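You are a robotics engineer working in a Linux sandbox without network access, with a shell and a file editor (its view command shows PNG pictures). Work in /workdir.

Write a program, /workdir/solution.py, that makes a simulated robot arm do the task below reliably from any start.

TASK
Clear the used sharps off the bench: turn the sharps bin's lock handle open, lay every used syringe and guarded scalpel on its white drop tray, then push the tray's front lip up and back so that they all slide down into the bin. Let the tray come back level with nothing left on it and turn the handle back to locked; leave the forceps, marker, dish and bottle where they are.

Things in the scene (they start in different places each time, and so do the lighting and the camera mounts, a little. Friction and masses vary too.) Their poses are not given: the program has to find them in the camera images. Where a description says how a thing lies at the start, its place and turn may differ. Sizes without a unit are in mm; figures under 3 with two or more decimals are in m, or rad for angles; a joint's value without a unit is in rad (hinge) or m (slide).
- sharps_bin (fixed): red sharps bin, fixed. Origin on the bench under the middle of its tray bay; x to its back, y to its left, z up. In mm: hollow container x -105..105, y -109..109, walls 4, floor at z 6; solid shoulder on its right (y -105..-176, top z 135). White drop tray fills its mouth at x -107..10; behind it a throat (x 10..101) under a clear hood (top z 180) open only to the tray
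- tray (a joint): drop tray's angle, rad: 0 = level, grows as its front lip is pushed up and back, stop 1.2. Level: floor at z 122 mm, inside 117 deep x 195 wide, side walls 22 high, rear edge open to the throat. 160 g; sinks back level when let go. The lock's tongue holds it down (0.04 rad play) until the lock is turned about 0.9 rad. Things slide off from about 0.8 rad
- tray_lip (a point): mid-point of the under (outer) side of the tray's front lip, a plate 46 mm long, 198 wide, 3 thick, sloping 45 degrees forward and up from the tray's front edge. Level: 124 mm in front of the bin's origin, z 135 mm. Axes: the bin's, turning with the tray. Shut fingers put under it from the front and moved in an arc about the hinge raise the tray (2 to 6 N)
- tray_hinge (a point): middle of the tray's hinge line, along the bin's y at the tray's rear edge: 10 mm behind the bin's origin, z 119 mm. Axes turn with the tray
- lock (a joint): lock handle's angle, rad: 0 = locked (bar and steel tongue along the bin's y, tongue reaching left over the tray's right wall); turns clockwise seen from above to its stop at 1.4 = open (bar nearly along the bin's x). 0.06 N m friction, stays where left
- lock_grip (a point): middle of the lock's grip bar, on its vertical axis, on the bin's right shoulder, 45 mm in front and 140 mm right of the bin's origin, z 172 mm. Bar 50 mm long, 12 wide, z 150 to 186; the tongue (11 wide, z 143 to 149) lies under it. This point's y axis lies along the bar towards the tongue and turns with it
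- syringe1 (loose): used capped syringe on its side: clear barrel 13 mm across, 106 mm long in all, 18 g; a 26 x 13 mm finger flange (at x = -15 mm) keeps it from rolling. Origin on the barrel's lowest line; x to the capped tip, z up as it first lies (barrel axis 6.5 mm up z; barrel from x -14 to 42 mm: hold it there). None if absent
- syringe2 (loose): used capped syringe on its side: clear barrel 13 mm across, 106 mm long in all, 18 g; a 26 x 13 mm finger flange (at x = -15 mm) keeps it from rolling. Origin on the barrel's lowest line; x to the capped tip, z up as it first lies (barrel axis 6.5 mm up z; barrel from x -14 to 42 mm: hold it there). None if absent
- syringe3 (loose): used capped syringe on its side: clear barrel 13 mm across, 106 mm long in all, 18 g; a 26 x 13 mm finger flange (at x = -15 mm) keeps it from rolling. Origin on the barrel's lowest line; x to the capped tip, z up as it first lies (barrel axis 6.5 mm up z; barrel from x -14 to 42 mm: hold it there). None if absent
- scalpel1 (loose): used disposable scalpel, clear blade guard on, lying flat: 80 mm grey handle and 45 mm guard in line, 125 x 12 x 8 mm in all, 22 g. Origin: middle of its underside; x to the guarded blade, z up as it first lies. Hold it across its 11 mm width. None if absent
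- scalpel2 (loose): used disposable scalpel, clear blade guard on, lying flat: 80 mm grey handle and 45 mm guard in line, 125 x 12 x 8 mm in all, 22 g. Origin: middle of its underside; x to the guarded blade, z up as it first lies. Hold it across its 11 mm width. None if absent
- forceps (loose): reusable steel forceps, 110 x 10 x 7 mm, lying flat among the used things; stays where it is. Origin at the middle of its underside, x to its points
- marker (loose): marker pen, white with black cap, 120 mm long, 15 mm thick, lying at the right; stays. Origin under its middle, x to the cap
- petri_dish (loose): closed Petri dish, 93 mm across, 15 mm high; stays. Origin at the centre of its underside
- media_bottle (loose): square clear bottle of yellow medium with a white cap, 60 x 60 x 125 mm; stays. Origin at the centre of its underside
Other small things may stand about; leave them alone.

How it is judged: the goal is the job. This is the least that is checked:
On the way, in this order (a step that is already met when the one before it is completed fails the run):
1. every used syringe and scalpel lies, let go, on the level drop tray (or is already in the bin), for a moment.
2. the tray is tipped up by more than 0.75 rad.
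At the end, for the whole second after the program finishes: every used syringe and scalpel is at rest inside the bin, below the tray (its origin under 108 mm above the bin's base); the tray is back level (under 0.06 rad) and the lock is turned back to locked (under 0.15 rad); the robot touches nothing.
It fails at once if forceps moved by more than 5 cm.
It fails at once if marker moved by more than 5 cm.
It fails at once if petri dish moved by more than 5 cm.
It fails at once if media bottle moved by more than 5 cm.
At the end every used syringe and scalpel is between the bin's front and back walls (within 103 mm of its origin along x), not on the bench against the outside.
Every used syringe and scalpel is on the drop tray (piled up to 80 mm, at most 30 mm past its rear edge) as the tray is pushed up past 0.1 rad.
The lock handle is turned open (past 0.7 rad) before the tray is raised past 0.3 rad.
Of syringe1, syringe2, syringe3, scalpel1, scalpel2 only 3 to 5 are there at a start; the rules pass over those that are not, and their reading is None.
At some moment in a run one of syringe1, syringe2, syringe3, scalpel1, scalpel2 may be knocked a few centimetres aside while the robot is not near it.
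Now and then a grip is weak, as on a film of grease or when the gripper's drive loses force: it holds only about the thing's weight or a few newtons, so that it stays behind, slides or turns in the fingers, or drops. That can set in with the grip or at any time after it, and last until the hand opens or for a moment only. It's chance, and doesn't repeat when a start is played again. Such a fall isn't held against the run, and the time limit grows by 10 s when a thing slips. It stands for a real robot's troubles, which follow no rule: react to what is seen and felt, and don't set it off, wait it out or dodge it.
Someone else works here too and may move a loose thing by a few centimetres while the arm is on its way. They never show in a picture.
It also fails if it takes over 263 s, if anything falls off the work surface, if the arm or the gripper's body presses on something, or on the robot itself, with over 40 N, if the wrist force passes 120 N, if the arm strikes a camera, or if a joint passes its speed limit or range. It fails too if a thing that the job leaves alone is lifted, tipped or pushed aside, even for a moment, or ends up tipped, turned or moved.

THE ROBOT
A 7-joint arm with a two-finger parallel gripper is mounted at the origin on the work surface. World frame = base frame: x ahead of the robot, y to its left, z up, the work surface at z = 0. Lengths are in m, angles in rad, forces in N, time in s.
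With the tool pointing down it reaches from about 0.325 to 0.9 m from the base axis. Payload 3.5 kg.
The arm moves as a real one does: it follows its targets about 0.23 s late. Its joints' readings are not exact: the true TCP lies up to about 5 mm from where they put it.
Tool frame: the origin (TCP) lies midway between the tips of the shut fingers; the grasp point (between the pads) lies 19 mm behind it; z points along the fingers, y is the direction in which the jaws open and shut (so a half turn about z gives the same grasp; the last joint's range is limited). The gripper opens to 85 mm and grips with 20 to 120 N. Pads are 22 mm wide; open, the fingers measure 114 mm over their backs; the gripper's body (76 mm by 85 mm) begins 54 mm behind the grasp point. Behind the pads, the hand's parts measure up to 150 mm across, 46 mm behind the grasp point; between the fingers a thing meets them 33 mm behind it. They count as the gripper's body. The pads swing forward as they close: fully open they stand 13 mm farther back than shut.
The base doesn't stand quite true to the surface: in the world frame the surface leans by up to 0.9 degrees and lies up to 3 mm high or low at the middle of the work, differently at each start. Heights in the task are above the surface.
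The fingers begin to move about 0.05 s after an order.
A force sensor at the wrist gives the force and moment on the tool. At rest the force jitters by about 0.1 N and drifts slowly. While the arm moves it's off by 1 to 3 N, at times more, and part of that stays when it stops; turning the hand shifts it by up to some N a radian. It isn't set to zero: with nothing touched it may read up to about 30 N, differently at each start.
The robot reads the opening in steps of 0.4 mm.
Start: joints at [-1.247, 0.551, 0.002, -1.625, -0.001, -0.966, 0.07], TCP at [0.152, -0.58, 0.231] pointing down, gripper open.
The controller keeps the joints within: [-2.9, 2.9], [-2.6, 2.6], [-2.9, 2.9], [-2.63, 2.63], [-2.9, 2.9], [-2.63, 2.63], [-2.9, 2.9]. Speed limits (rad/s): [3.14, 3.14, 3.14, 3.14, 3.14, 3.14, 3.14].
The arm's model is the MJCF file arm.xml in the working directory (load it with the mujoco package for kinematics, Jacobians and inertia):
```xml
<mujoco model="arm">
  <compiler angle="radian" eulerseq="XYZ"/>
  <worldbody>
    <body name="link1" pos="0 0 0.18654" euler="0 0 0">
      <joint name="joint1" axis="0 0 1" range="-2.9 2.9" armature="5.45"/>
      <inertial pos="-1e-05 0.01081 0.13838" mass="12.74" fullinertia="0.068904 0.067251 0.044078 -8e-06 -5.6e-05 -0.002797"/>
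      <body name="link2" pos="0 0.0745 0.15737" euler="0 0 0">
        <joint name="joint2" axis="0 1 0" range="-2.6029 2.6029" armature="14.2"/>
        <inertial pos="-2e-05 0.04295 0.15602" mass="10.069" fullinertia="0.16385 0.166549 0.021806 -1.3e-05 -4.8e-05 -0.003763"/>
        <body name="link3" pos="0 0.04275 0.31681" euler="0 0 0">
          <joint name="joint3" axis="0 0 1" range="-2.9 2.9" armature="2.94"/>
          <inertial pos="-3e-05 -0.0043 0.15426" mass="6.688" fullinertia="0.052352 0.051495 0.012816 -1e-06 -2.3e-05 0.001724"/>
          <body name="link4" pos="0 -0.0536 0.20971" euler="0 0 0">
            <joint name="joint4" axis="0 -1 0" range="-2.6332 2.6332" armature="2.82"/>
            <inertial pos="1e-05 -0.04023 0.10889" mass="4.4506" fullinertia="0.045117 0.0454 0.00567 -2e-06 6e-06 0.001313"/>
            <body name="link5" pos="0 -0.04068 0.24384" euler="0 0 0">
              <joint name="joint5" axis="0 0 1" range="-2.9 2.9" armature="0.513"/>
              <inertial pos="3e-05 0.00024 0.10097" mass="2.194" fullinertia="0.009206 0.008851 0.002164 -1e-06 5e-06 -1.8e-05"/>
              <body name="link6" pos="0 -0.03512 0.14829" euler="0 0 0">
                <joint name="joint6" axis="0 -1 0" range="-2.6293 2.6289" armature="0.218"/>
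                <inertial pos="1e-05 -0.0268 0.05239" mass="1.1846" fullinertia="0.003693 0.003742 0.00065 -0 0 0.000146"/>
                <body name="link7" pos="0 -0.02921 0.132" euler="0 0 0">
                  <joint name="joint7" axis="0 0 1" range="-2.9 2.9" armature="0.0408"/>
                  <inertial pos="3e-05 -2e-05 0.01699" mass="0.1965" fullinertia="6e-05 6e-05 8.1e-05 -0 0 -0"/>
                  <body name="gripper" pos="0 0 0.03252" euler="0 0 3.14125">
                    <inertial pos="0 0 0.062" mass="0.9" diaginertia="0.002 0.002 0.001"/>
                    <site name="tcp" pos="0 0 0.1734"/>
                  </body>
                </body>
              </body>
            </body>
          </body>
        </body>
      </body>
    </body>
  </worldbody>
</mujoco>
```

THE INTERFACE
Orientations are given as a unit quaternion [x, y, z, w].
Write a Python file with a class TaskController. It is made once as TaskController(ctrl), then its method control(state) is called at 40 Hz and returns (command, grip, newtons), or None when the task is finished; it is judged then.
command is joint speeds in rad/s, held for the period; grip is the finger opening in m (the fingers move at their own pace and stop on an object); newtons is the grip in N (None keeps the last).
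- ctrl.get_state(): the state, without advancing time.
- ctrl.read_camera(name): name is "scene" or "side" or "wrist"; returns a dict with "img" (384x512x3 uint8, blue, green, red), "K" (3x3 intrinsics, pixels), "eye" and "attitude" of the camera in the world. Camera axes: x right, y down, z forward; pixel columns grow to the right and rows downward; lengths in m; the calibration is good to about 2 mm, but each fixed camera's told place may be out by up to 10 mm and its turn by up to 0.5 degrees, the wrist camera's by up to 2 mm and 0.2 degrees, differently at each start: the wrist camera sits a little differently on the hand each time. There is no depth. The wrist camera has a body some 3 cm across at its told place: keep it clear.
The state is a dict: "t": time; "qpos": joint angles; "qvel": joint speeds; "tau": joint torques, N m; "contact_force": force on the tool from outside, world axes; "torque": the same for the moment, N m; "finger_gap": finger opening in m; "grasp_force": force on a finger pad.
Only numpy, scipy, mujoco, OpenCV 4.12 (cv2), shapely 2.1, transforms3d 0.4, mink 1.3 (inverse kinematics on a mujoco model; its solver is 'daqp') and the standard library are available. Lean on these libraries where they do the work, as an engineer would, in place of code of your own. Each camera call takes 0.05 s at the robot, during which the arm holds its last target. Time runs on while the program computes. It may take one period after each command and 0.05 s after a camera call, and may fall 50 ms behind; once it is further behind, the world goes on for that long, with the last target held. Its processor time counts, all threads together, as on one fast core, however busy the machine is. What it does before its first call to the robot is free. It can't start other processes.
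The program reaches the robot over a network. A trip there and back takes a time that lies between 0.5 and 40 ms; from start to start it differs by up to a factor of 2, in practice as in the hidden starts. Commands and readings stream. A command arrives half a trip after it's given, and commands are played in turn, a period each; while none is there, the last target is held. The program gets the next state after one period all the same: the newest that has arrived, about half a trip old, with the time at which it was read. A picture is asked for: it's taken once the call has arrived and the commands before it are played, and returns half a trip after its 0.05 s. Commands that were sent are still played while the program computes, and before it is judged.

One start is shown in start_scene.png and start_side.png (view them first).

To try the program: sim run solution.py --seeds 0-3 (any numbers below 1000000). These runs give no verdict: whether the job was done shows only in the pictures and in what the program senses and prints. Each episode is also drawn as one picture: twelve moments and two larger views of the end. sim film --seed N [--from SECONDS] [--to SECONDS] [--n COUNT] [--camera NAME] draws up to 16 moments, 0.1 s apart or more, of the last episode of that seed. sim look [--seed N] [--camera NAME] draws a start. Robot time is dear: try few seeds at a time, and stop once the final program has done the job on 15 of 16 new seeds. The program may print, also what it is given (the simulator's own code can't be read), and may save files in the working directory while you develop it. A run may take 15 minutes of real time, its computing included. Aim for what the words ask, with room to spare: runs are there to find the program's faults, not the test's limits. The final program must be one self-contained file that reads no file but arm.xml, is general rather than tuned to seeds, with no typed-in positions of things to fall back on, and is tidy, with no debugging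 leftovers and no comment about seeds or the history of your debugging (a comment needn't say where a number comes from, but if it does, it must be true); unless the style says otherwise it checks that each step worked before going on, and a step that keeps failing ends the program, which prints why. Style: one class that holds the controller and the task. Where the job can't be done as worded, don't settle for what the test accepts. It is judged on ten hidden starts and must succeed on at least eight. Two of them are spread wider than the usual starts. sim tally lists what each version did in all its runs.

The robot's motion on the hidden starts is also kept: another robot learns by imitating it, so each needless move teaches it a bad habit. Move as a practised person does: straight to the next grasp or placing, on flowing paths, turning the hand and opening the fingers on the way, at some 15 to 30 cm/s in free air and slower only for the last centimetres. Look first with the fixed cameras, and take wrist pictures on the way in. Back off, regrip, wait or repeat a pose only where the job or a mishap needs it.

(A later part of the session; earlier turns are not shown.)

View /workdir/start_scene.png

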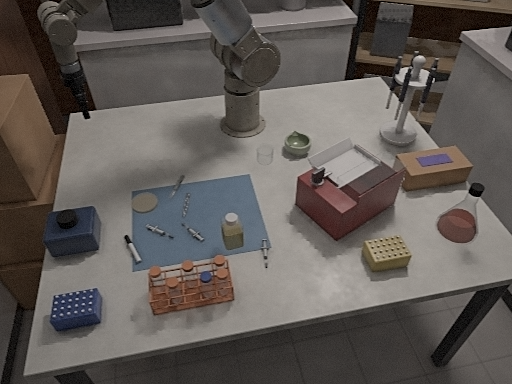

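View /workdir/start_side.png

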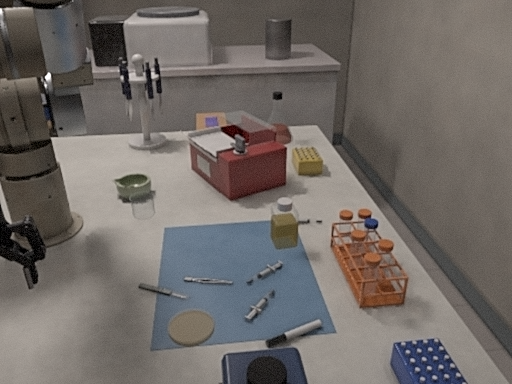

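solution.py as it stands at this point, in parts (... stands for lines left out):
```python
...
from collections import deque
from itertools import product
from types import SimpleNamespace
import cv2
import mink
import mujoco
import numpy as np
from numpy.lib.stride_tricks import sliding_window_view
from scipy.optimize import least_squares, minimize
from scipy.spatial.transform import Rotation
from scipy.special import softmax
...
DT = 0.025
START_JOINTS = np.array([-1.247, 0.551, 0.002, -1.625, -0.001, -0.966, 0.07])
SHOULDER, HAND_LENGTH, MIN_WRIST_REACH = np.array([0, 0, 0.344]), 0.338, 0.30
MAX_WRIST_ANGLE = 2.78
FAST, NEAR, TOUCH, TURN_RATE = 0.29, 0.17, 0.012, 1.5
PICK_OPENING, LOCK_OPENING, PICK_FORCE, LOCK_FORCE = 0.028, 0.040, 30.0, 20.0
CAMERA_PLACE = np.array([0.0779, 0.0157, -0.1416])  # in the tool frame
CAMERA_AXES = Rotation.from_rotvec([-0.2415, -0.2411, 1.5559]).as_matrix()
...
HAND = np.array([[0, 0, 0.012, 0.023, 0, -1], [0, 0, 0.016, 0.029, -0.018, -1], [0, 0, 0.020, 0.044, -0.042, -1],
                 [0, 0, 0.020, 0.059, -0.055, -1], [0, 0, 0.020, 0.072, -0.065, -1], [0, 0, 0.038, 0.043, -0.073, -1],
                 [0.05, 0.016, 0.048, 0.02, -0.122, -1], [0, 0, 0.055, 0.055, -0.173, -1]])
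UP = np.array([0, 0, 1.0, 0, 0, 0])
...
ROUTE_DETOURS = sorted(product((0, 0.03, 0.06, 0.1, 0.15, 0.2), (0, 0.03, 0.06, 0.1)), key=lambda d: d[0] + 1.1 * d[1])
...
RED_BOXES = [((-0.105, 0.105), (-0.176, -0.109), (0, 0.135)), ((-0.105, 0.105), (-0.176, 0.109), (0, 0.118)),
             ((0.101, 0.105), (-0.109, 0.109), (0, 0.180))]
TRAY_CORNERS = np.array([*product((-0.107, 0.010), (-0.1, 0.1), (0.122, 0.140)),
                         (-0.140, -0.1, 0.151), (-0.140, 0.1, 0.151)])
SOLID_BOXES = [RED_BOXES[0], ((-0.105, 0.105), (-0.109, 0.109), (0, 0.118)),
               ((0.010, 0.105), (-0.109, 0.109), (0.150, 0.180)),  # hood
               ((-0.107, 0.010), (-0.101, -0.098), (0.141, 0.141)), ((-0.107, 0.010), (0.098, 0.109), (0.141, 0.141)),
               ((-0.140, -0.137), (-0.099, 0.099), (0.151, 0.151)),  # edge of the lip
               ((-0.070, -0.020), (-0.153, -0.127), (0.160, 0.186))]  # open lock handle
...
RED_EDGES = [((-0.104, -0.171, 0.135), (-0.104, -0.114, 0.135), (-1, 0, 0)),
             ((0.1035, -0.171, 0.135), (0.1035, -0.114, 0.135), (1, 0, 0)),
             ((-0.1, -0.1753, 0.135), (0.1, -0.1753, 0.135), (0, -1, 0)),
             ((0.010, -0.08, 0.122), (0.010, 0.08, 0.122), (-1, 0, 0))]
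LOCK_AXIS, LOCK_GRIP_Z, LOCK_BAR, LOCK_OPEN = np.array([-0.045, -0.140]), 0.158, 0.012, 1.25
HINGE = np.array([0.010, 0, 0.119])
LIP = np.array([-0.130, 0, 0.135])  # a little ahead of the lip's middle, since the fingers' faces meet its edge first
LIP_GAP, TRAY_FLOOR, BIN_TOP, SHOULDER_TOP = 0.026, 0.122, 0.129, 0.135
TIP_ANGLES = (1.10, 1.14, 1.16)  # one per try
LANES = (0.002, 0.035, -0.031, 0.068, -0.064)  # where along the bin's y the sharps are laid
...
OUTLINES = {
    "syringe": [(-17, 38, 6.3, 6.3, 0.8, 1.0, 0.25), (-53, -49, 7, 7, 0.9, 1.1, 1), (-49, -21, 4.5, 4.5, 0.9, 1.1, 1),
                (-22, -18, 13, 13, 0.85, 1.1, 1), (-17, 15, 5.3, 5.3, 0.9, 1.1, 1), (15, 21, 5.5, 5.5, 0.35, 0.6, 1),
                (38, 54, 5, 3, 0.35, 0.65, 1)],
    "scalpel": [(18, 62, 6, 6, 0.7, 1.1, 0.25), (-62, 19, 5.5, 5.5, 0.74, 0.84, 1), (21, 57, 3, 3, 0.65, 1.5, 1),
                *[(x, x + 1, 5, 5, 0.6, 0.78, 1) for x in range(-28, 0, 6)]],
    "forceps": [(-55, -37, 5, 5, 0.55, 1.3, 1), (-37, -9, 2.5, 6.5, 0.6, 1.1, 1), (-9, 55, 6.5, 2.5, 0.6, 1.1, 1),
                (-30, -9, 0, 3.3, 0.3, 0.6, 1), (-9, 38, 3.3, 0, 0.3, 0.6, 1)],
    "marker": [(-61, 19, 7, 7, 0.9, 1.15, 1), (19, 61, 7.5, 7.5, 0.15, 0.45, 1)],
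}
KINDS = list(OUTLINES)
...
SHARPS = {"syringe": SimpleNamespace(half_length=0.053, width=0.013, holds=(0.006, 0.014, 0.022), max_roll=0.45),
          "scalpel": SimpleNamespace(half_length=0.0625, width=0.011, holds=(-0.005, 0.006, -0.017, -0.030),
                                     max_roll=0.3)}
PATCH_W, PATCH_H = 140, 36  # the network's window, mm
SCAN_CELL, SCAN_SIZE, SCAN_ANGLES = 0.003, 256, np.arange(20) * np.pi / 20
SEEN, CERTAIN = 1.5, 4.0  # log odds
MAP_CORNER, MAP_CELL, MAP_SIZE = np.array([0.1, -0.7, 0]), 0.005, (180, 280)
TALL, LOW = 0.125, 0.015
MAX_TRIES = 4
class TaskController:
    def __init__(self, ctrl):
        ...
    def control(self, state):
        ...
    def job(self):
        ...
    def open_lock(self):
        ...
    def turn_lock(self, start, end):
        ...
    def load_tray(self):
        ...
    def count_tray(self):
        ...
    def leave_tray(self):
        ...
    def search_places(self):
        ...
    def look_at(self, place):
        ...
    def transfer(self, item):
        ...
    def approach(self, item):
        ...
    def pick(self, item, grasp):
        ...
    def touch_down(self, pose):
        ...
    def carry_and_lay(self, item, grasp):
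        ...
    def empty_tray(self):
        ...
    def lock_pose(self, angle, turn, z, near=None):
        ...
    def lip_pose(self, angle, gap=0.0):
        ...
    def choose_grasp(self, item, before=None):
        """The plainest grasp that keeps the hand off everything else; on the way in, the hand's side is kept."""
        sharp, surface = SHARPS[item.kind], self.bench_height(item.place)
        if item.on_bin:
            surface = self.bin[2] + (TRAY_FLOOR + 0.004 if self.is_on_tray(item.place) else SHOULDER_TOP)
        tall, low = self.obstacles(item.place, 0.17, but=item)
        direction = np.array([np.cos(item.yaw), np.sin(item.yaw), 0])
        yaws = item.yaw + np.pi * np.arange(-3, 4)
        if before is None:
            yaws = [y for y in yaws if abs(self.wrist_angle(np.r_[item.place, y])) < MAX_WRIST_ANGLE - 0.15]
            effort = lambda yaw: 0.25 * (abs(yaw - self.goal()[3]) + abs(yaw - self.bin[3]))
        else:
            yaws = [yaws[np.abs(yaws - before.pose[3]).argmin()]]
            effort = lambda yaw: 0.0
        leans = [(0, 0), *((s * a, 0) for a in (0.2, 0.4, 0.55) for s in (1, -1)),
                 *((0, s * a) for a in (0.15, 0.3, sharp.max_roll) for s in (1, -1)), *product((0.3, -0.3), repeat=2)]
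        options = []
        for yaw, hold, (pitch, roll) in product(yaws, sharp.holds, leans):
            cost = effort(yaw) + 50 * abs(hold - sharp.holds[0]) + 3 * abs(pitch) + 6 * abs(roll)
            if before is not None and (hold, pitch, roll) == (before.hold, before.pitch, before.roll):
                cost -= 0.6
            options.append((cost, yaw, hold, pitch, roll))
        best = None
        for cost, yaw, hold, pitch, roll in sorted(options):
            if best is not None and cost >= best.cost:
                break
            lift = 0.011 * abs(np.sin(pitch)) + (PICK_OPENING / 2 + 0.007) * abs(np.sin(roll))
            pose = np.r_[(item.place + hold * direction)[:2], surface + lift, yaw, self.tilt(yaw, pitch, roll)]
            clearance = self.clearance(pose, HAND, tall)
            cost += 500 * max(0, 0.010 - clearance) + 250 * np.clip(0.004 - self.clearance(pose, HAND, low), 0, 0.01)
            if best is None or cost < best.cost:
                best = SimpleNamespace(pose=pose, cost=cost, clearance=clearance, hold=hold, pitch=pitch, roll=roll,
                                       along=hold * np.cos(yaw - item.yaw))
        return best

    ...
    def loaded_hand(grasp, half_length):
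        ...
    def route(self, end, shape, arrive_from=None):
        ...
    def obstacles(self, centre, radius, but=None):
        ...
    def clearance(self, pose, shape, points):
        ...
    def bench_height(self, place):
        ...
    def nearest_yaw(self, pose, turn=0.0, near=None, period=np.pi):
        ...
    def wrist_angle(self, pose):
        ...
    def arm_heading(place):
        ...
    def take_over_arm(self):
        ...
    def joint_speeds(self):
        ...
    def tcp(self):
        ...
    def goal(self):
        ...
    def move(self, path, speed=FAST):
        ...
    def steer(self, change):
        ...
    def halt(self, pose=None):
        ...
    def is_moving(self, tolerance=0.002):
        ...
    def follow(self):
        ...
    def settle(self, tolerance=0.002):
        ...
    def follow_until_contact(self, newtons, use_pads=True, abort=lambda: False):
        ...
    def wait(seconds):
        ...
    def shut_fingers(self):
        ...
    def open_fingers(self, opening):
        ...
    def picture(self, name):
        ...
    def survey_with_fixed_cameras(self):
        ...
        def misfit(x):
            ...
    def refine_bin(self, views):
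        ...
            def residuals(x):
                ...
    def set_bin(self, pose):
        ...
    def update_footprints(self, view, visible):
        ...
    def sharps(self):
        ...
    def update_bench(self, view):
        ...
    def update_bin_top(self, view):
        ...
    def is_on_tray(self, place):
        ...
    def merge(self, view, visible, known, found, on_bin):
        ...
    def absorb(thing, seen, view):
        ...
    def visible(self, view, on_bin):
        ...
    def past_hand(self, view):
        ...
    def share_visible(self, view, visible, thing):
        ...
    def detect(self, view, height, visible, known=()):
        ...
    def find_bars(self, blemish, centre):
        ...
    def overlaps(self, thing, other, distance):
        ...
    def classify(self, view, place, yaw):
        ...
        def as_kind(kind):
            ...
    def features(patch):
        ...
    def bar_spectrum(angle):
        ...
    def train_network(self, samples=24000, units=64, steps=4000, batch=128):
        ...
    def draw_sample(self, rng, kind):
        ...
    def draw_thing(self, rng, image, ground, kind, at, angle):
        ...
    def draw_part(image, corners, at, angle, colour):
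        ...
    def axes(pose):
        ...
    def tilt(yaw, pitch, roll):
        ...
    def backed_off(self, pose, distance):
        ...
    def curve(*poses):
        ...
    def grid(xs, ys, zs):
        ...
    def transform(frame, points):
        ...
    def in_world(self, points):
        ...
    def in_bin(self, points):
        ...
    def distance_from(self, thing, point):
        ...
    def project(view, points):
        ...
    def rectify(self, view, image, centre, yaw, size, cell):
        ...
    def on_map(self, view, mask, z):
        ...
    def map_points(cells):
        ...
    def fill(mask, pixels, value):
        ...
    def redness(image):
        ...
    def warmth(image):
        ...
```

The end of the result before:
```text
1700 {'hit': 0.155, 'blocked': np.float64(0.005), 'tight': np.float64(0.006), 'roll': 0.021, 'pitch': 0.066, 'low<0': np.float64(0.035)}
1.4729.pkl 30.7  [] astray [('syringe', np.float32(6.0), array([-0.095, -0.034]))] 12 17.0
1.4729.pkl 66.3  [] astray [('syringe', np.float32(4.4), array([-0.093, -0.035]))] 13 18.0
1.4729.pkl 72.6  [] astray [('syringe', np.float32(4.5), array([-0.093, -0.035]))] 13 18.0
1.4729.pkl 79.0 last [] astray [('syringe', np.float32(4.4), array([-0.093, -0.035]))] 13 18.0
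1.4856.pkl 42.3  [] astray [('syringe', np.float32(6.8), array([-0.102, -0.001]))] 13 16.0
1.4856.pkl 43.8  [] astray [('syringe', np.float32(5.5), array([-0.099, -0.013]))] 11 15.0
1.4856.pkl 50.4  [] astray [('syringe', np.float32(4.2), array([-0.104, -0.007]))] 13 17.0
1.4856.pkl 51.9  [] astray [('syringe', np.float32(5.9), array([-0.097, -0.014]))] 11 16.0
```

```bash
cd /workdir; cat solution.py dev/wrap.py dev/drop.py > dev/t.py; sim run dev/t.py --seeds 24 | cut -c1-200; cat solution.py dev/wrap.py | sed 's/        options = \[\]\n        for yaw, hold//; s/product(yaws, sharp.holds, leans)/product(yaws, sharp.holds, [(0, sharp.max_roll), (0, -sharp.max_roll)])/' > dev/t.py;  sim run dev/t.py --seeds 25 | cut -c1-200
```

```text
seed 24: ran (61.65 s)
  peaks (forces smoothed over 0.04 s; joint_speed as a share of its limit): {'wrist_N': 28.96, 'joint_speed': 0.59}; upsets: ['syringe1 was moved 35 mm at 9.9 s', 'syringe2 knocked at 28.8 s']
  printed:
    3.90 lock [0.5683 0.2583 0.0018 0.604 ] sc(0.407,-0.378,3.06|37) sy(0.561,-0.366,1.12|23) sy(0.628,-0.275,2.06|26) ma(0.636,-0.448,2.96|15) fo(0.527,-0.587,-2.98|1) sy(0.397,-0.131,2.90|31) sc(0.4
    7.28 transfer syringe [ 0.3971 -0.1315  0.005 ] sc(0.407,-0.378,3.06|37) sy(0.561,-0.366,1.12|23) sy(0.628,-0.275,2.06|26) ma(0.636,-0.448,2.96|15) fo(0.527,-0.587,-2.98|1) sy(0.397,-0.131,2.90|31
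    11.52  pick True gap 0.0115 clr 0.030 hold 0.006 pitch 0.00 roll 0.00 yaw -0.24 h -0.0006 exp 0.0000
    13.27  FORCED DROP at [-0.1494 -0.0227  0.1872]
    The syringe slipped out of the fingers; looking for it.
    14.79  looked [0.4932 0.2062 0.1688] sc(0.406,-0.373,3.06|54) sy(0.561,-0.366,1.12|23) sy(0.628,-0.275,2.06|26) ma(0.636,-0.448,2.96|15) fo(0.527,-0.587,-2.98|1) sc(0.452,-0.020,1.30|76) fo(0.591,
    14.79 transfer syringe [ 0.628  -0.2753  0.005 ] 
    19.18  pick True gap 0.0115 clr 0.030 hold 0.006 pitch 0.00 roll 0.00 yaw 2.05 h -0.0011 exp -0.0005
    22.48 transfer syringe [ 0.5569 -0.3629  0.0045] 
    27.42  pick True gap 0.0115 clr 0.030 hold 0.006 pitch 0.00 roll 0.00 yaw 1.12 h -0.0024 exp -0.0011
    29.89  FORCED DROP at [-0.111  -0.0563  0.187 ]
    The syringe slipped out of the fingers; looking for it.
    31.39  looked [0.5294 0.1908 0.1626] sc(0.403,-0.374,3.07|62) ma(0.634,-0.444,2.97|35) fo(0.527,-0.587,-2.98|1) sc(0.449,-0.016,1.30|95) fo(0.591,-0.135,-0.12|117) sy(0.501,0.174,0.60|6B) laid 2
    31.39 transfer syringe [0.5006 0.1743 0.1343] 
    33.48  pick True gap 0.0115 clr 0.012 hold 0.006 pitch 0.20 roll 0.00 yaw 0.60 h -0.0024 exp 0.1305
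    34.70 transfer scalpel [ 0.4494 -0.0159  0.0042] 
    38.26  pick True gap 0.0100 clr 0.030 hold -0.005 pitch 0.00 roll 0.00 yaw 1.29 h 0.0010 exp 0.0001
    40.23  FORCED DROP at [-0.0868  0.0629  0.1791]
    The scalpel slipped out of the fingers; looking for it.
    41.73  looked [0.4784 0.2786 0.1485] sc(0.403,-0.374,3.07|62) ma(0.634,-0.444,2.97|35) fo(0.527,-0.587,-2.98|1) fo(0.587,-0.135,-0.12|135) laid 4
    41.73 transfer scalpel [ 0.4028 -0.374   0.0045] 
    46.67  pick True gap 0.0100 clr 0.030 hold -0.005 pitch 0.00 roll 0.00 yaw -0.09 h -0.0037 exp -0.0025
    51.35 tip 5 ma(0.634,-0.444,2.97|35) fo(0.587,-0.135,-0.12|135)
    56.92 lock [0.568  0.2584 0.0023 0.5972] 
    Done: 5 sharps tipped into the bin, tray level and locked.
    key 1.4729
seed 24 drawn, picture: /workdir/pics/film_64_24.png
1 run
seed 25: ran (52.03 s)
  peaks (forces smoothed over 0.04 s; joint_speed as a share of its limit): {'wrist_N': 21.03, 'joint_speed': 0.64}
  printed:
    3.52 lock [ 0.6158  0.1062 -0.006   0.5349] sy(0.334,-0.352,-1.67|40) ma(0.656,-0.446,2.95|31) sc(0.462,-0.275,1.90|34) sc(0.642,-0.211,-0.27|16) fo(0.387,-0.070,-0.10|8)
    6.60 transfer syringe [ 0.3344 -0.3524  0.005 ] sy(0.334,-0.352,-1.67|40) ma(0.656,-0.446,2.95|31) sc(0.462,-0.275,1.90|34) sc(0.642,-0.211,-0.27|16) fo(0.387,-0.070,-0.10|8)
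    11.44  pick True gap 0.0111 clr 0.030 hold 0.006 pitch 0.00 roll -0.45 yaw -1.69 h 0.0047 exp 0.0091
    The syringe slipped out of the fingers; looking for it.
    12.92  looked [ 0.3352 -0.3557  0.0172] ma(0.656,-0.446,2.95|31) sc(0.462,-0.273,1.91|44) sc(0.642,-0.211,-0.28|27) fo(0.387,-0.070,-0.10|8) sc(0.685,-0.290,-1.58|0) sy(0.326,-0.345,-1.76|9) laid 
    12.92 transfer syringe [ 0.3256 -0.3454  0.0095] ma(0.656,-0.446,2.95|31) sc(0.462,-0.273,1.91|44) sc(0.642,-0.211,-0.28|27) fo(0.387,-0.070,-0.10|8) sc(0.685,-0.290,-1.58|0) sy(0.326,-0.345,-1.76
    16.68  pick True gap 0.0111 clr 0.030 hold 0.006 pitch 0.00 roll -0.45 yaw -1.75 h 0.0049 exp 0.0137
    The syringe slipped out of the fingers; looking for it.
    18.20  looked [ 0.3249 -0.3527  0.0186] ma(0.656,-0.446,2.95|31) sc(0.462,-0.273,1.91|44) sc(0.642,-0.211,-0.28|27) fo(0.387,-0.070,-0.10|8) sc(0.685,-0.290,-1.58|0) sy(0.322,-0.345,-1.79|10) laid
    18.20 transfer syringe [ 0.3224 -0.3448  0.0097] ma(0.656,-0.446,2.95|31) sc(0.462,-0.273,1.91|44) sc(0.642,-0.211,-0.28|27) fo(0.387,-0.070,-0.10|8) sc(0.685,-0.290,-1.58|0) sy(0.322,-0.345,-1.79
    22.01  pick True gap 0.0111 clr 0.030 hold 0.006 pitch 0.00 roll -0.45 yaw -1.76 h 0.0050 exp 0.0139
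    24.93 transfer scalpel [ 0.6422 -0.2109  0.005 ] 
    30.09  pick True gap 0.0100 clr 0.022 hold -0.005 pitch 0.00 roll 0.30 yaw -0.27 h -0.0002 exp 0.0096
    32.82 transfer scalpel [ 0.4625 -0.2729  0.005 ] 
    37.91  pick True gap 0.0100 clr 0.030 hold -0.005 pitch 0.00 roll -0.30 yaw 1.90 h 0.0020 exp 0.0088
    41.71 tip 3 ma(0.656,-0.446,2.95|31) fo(0.387,-0.069,-0.08|18)
    47.31 lock [ 0.6156  0.1041 -0.0038  0.5399] 
    Done: 3 sharps tipped into the bin, tray level and locked.
    key 1.4869
seed 25 drawn, picture: /workdir/pics/film_65_25.png
1 run
```

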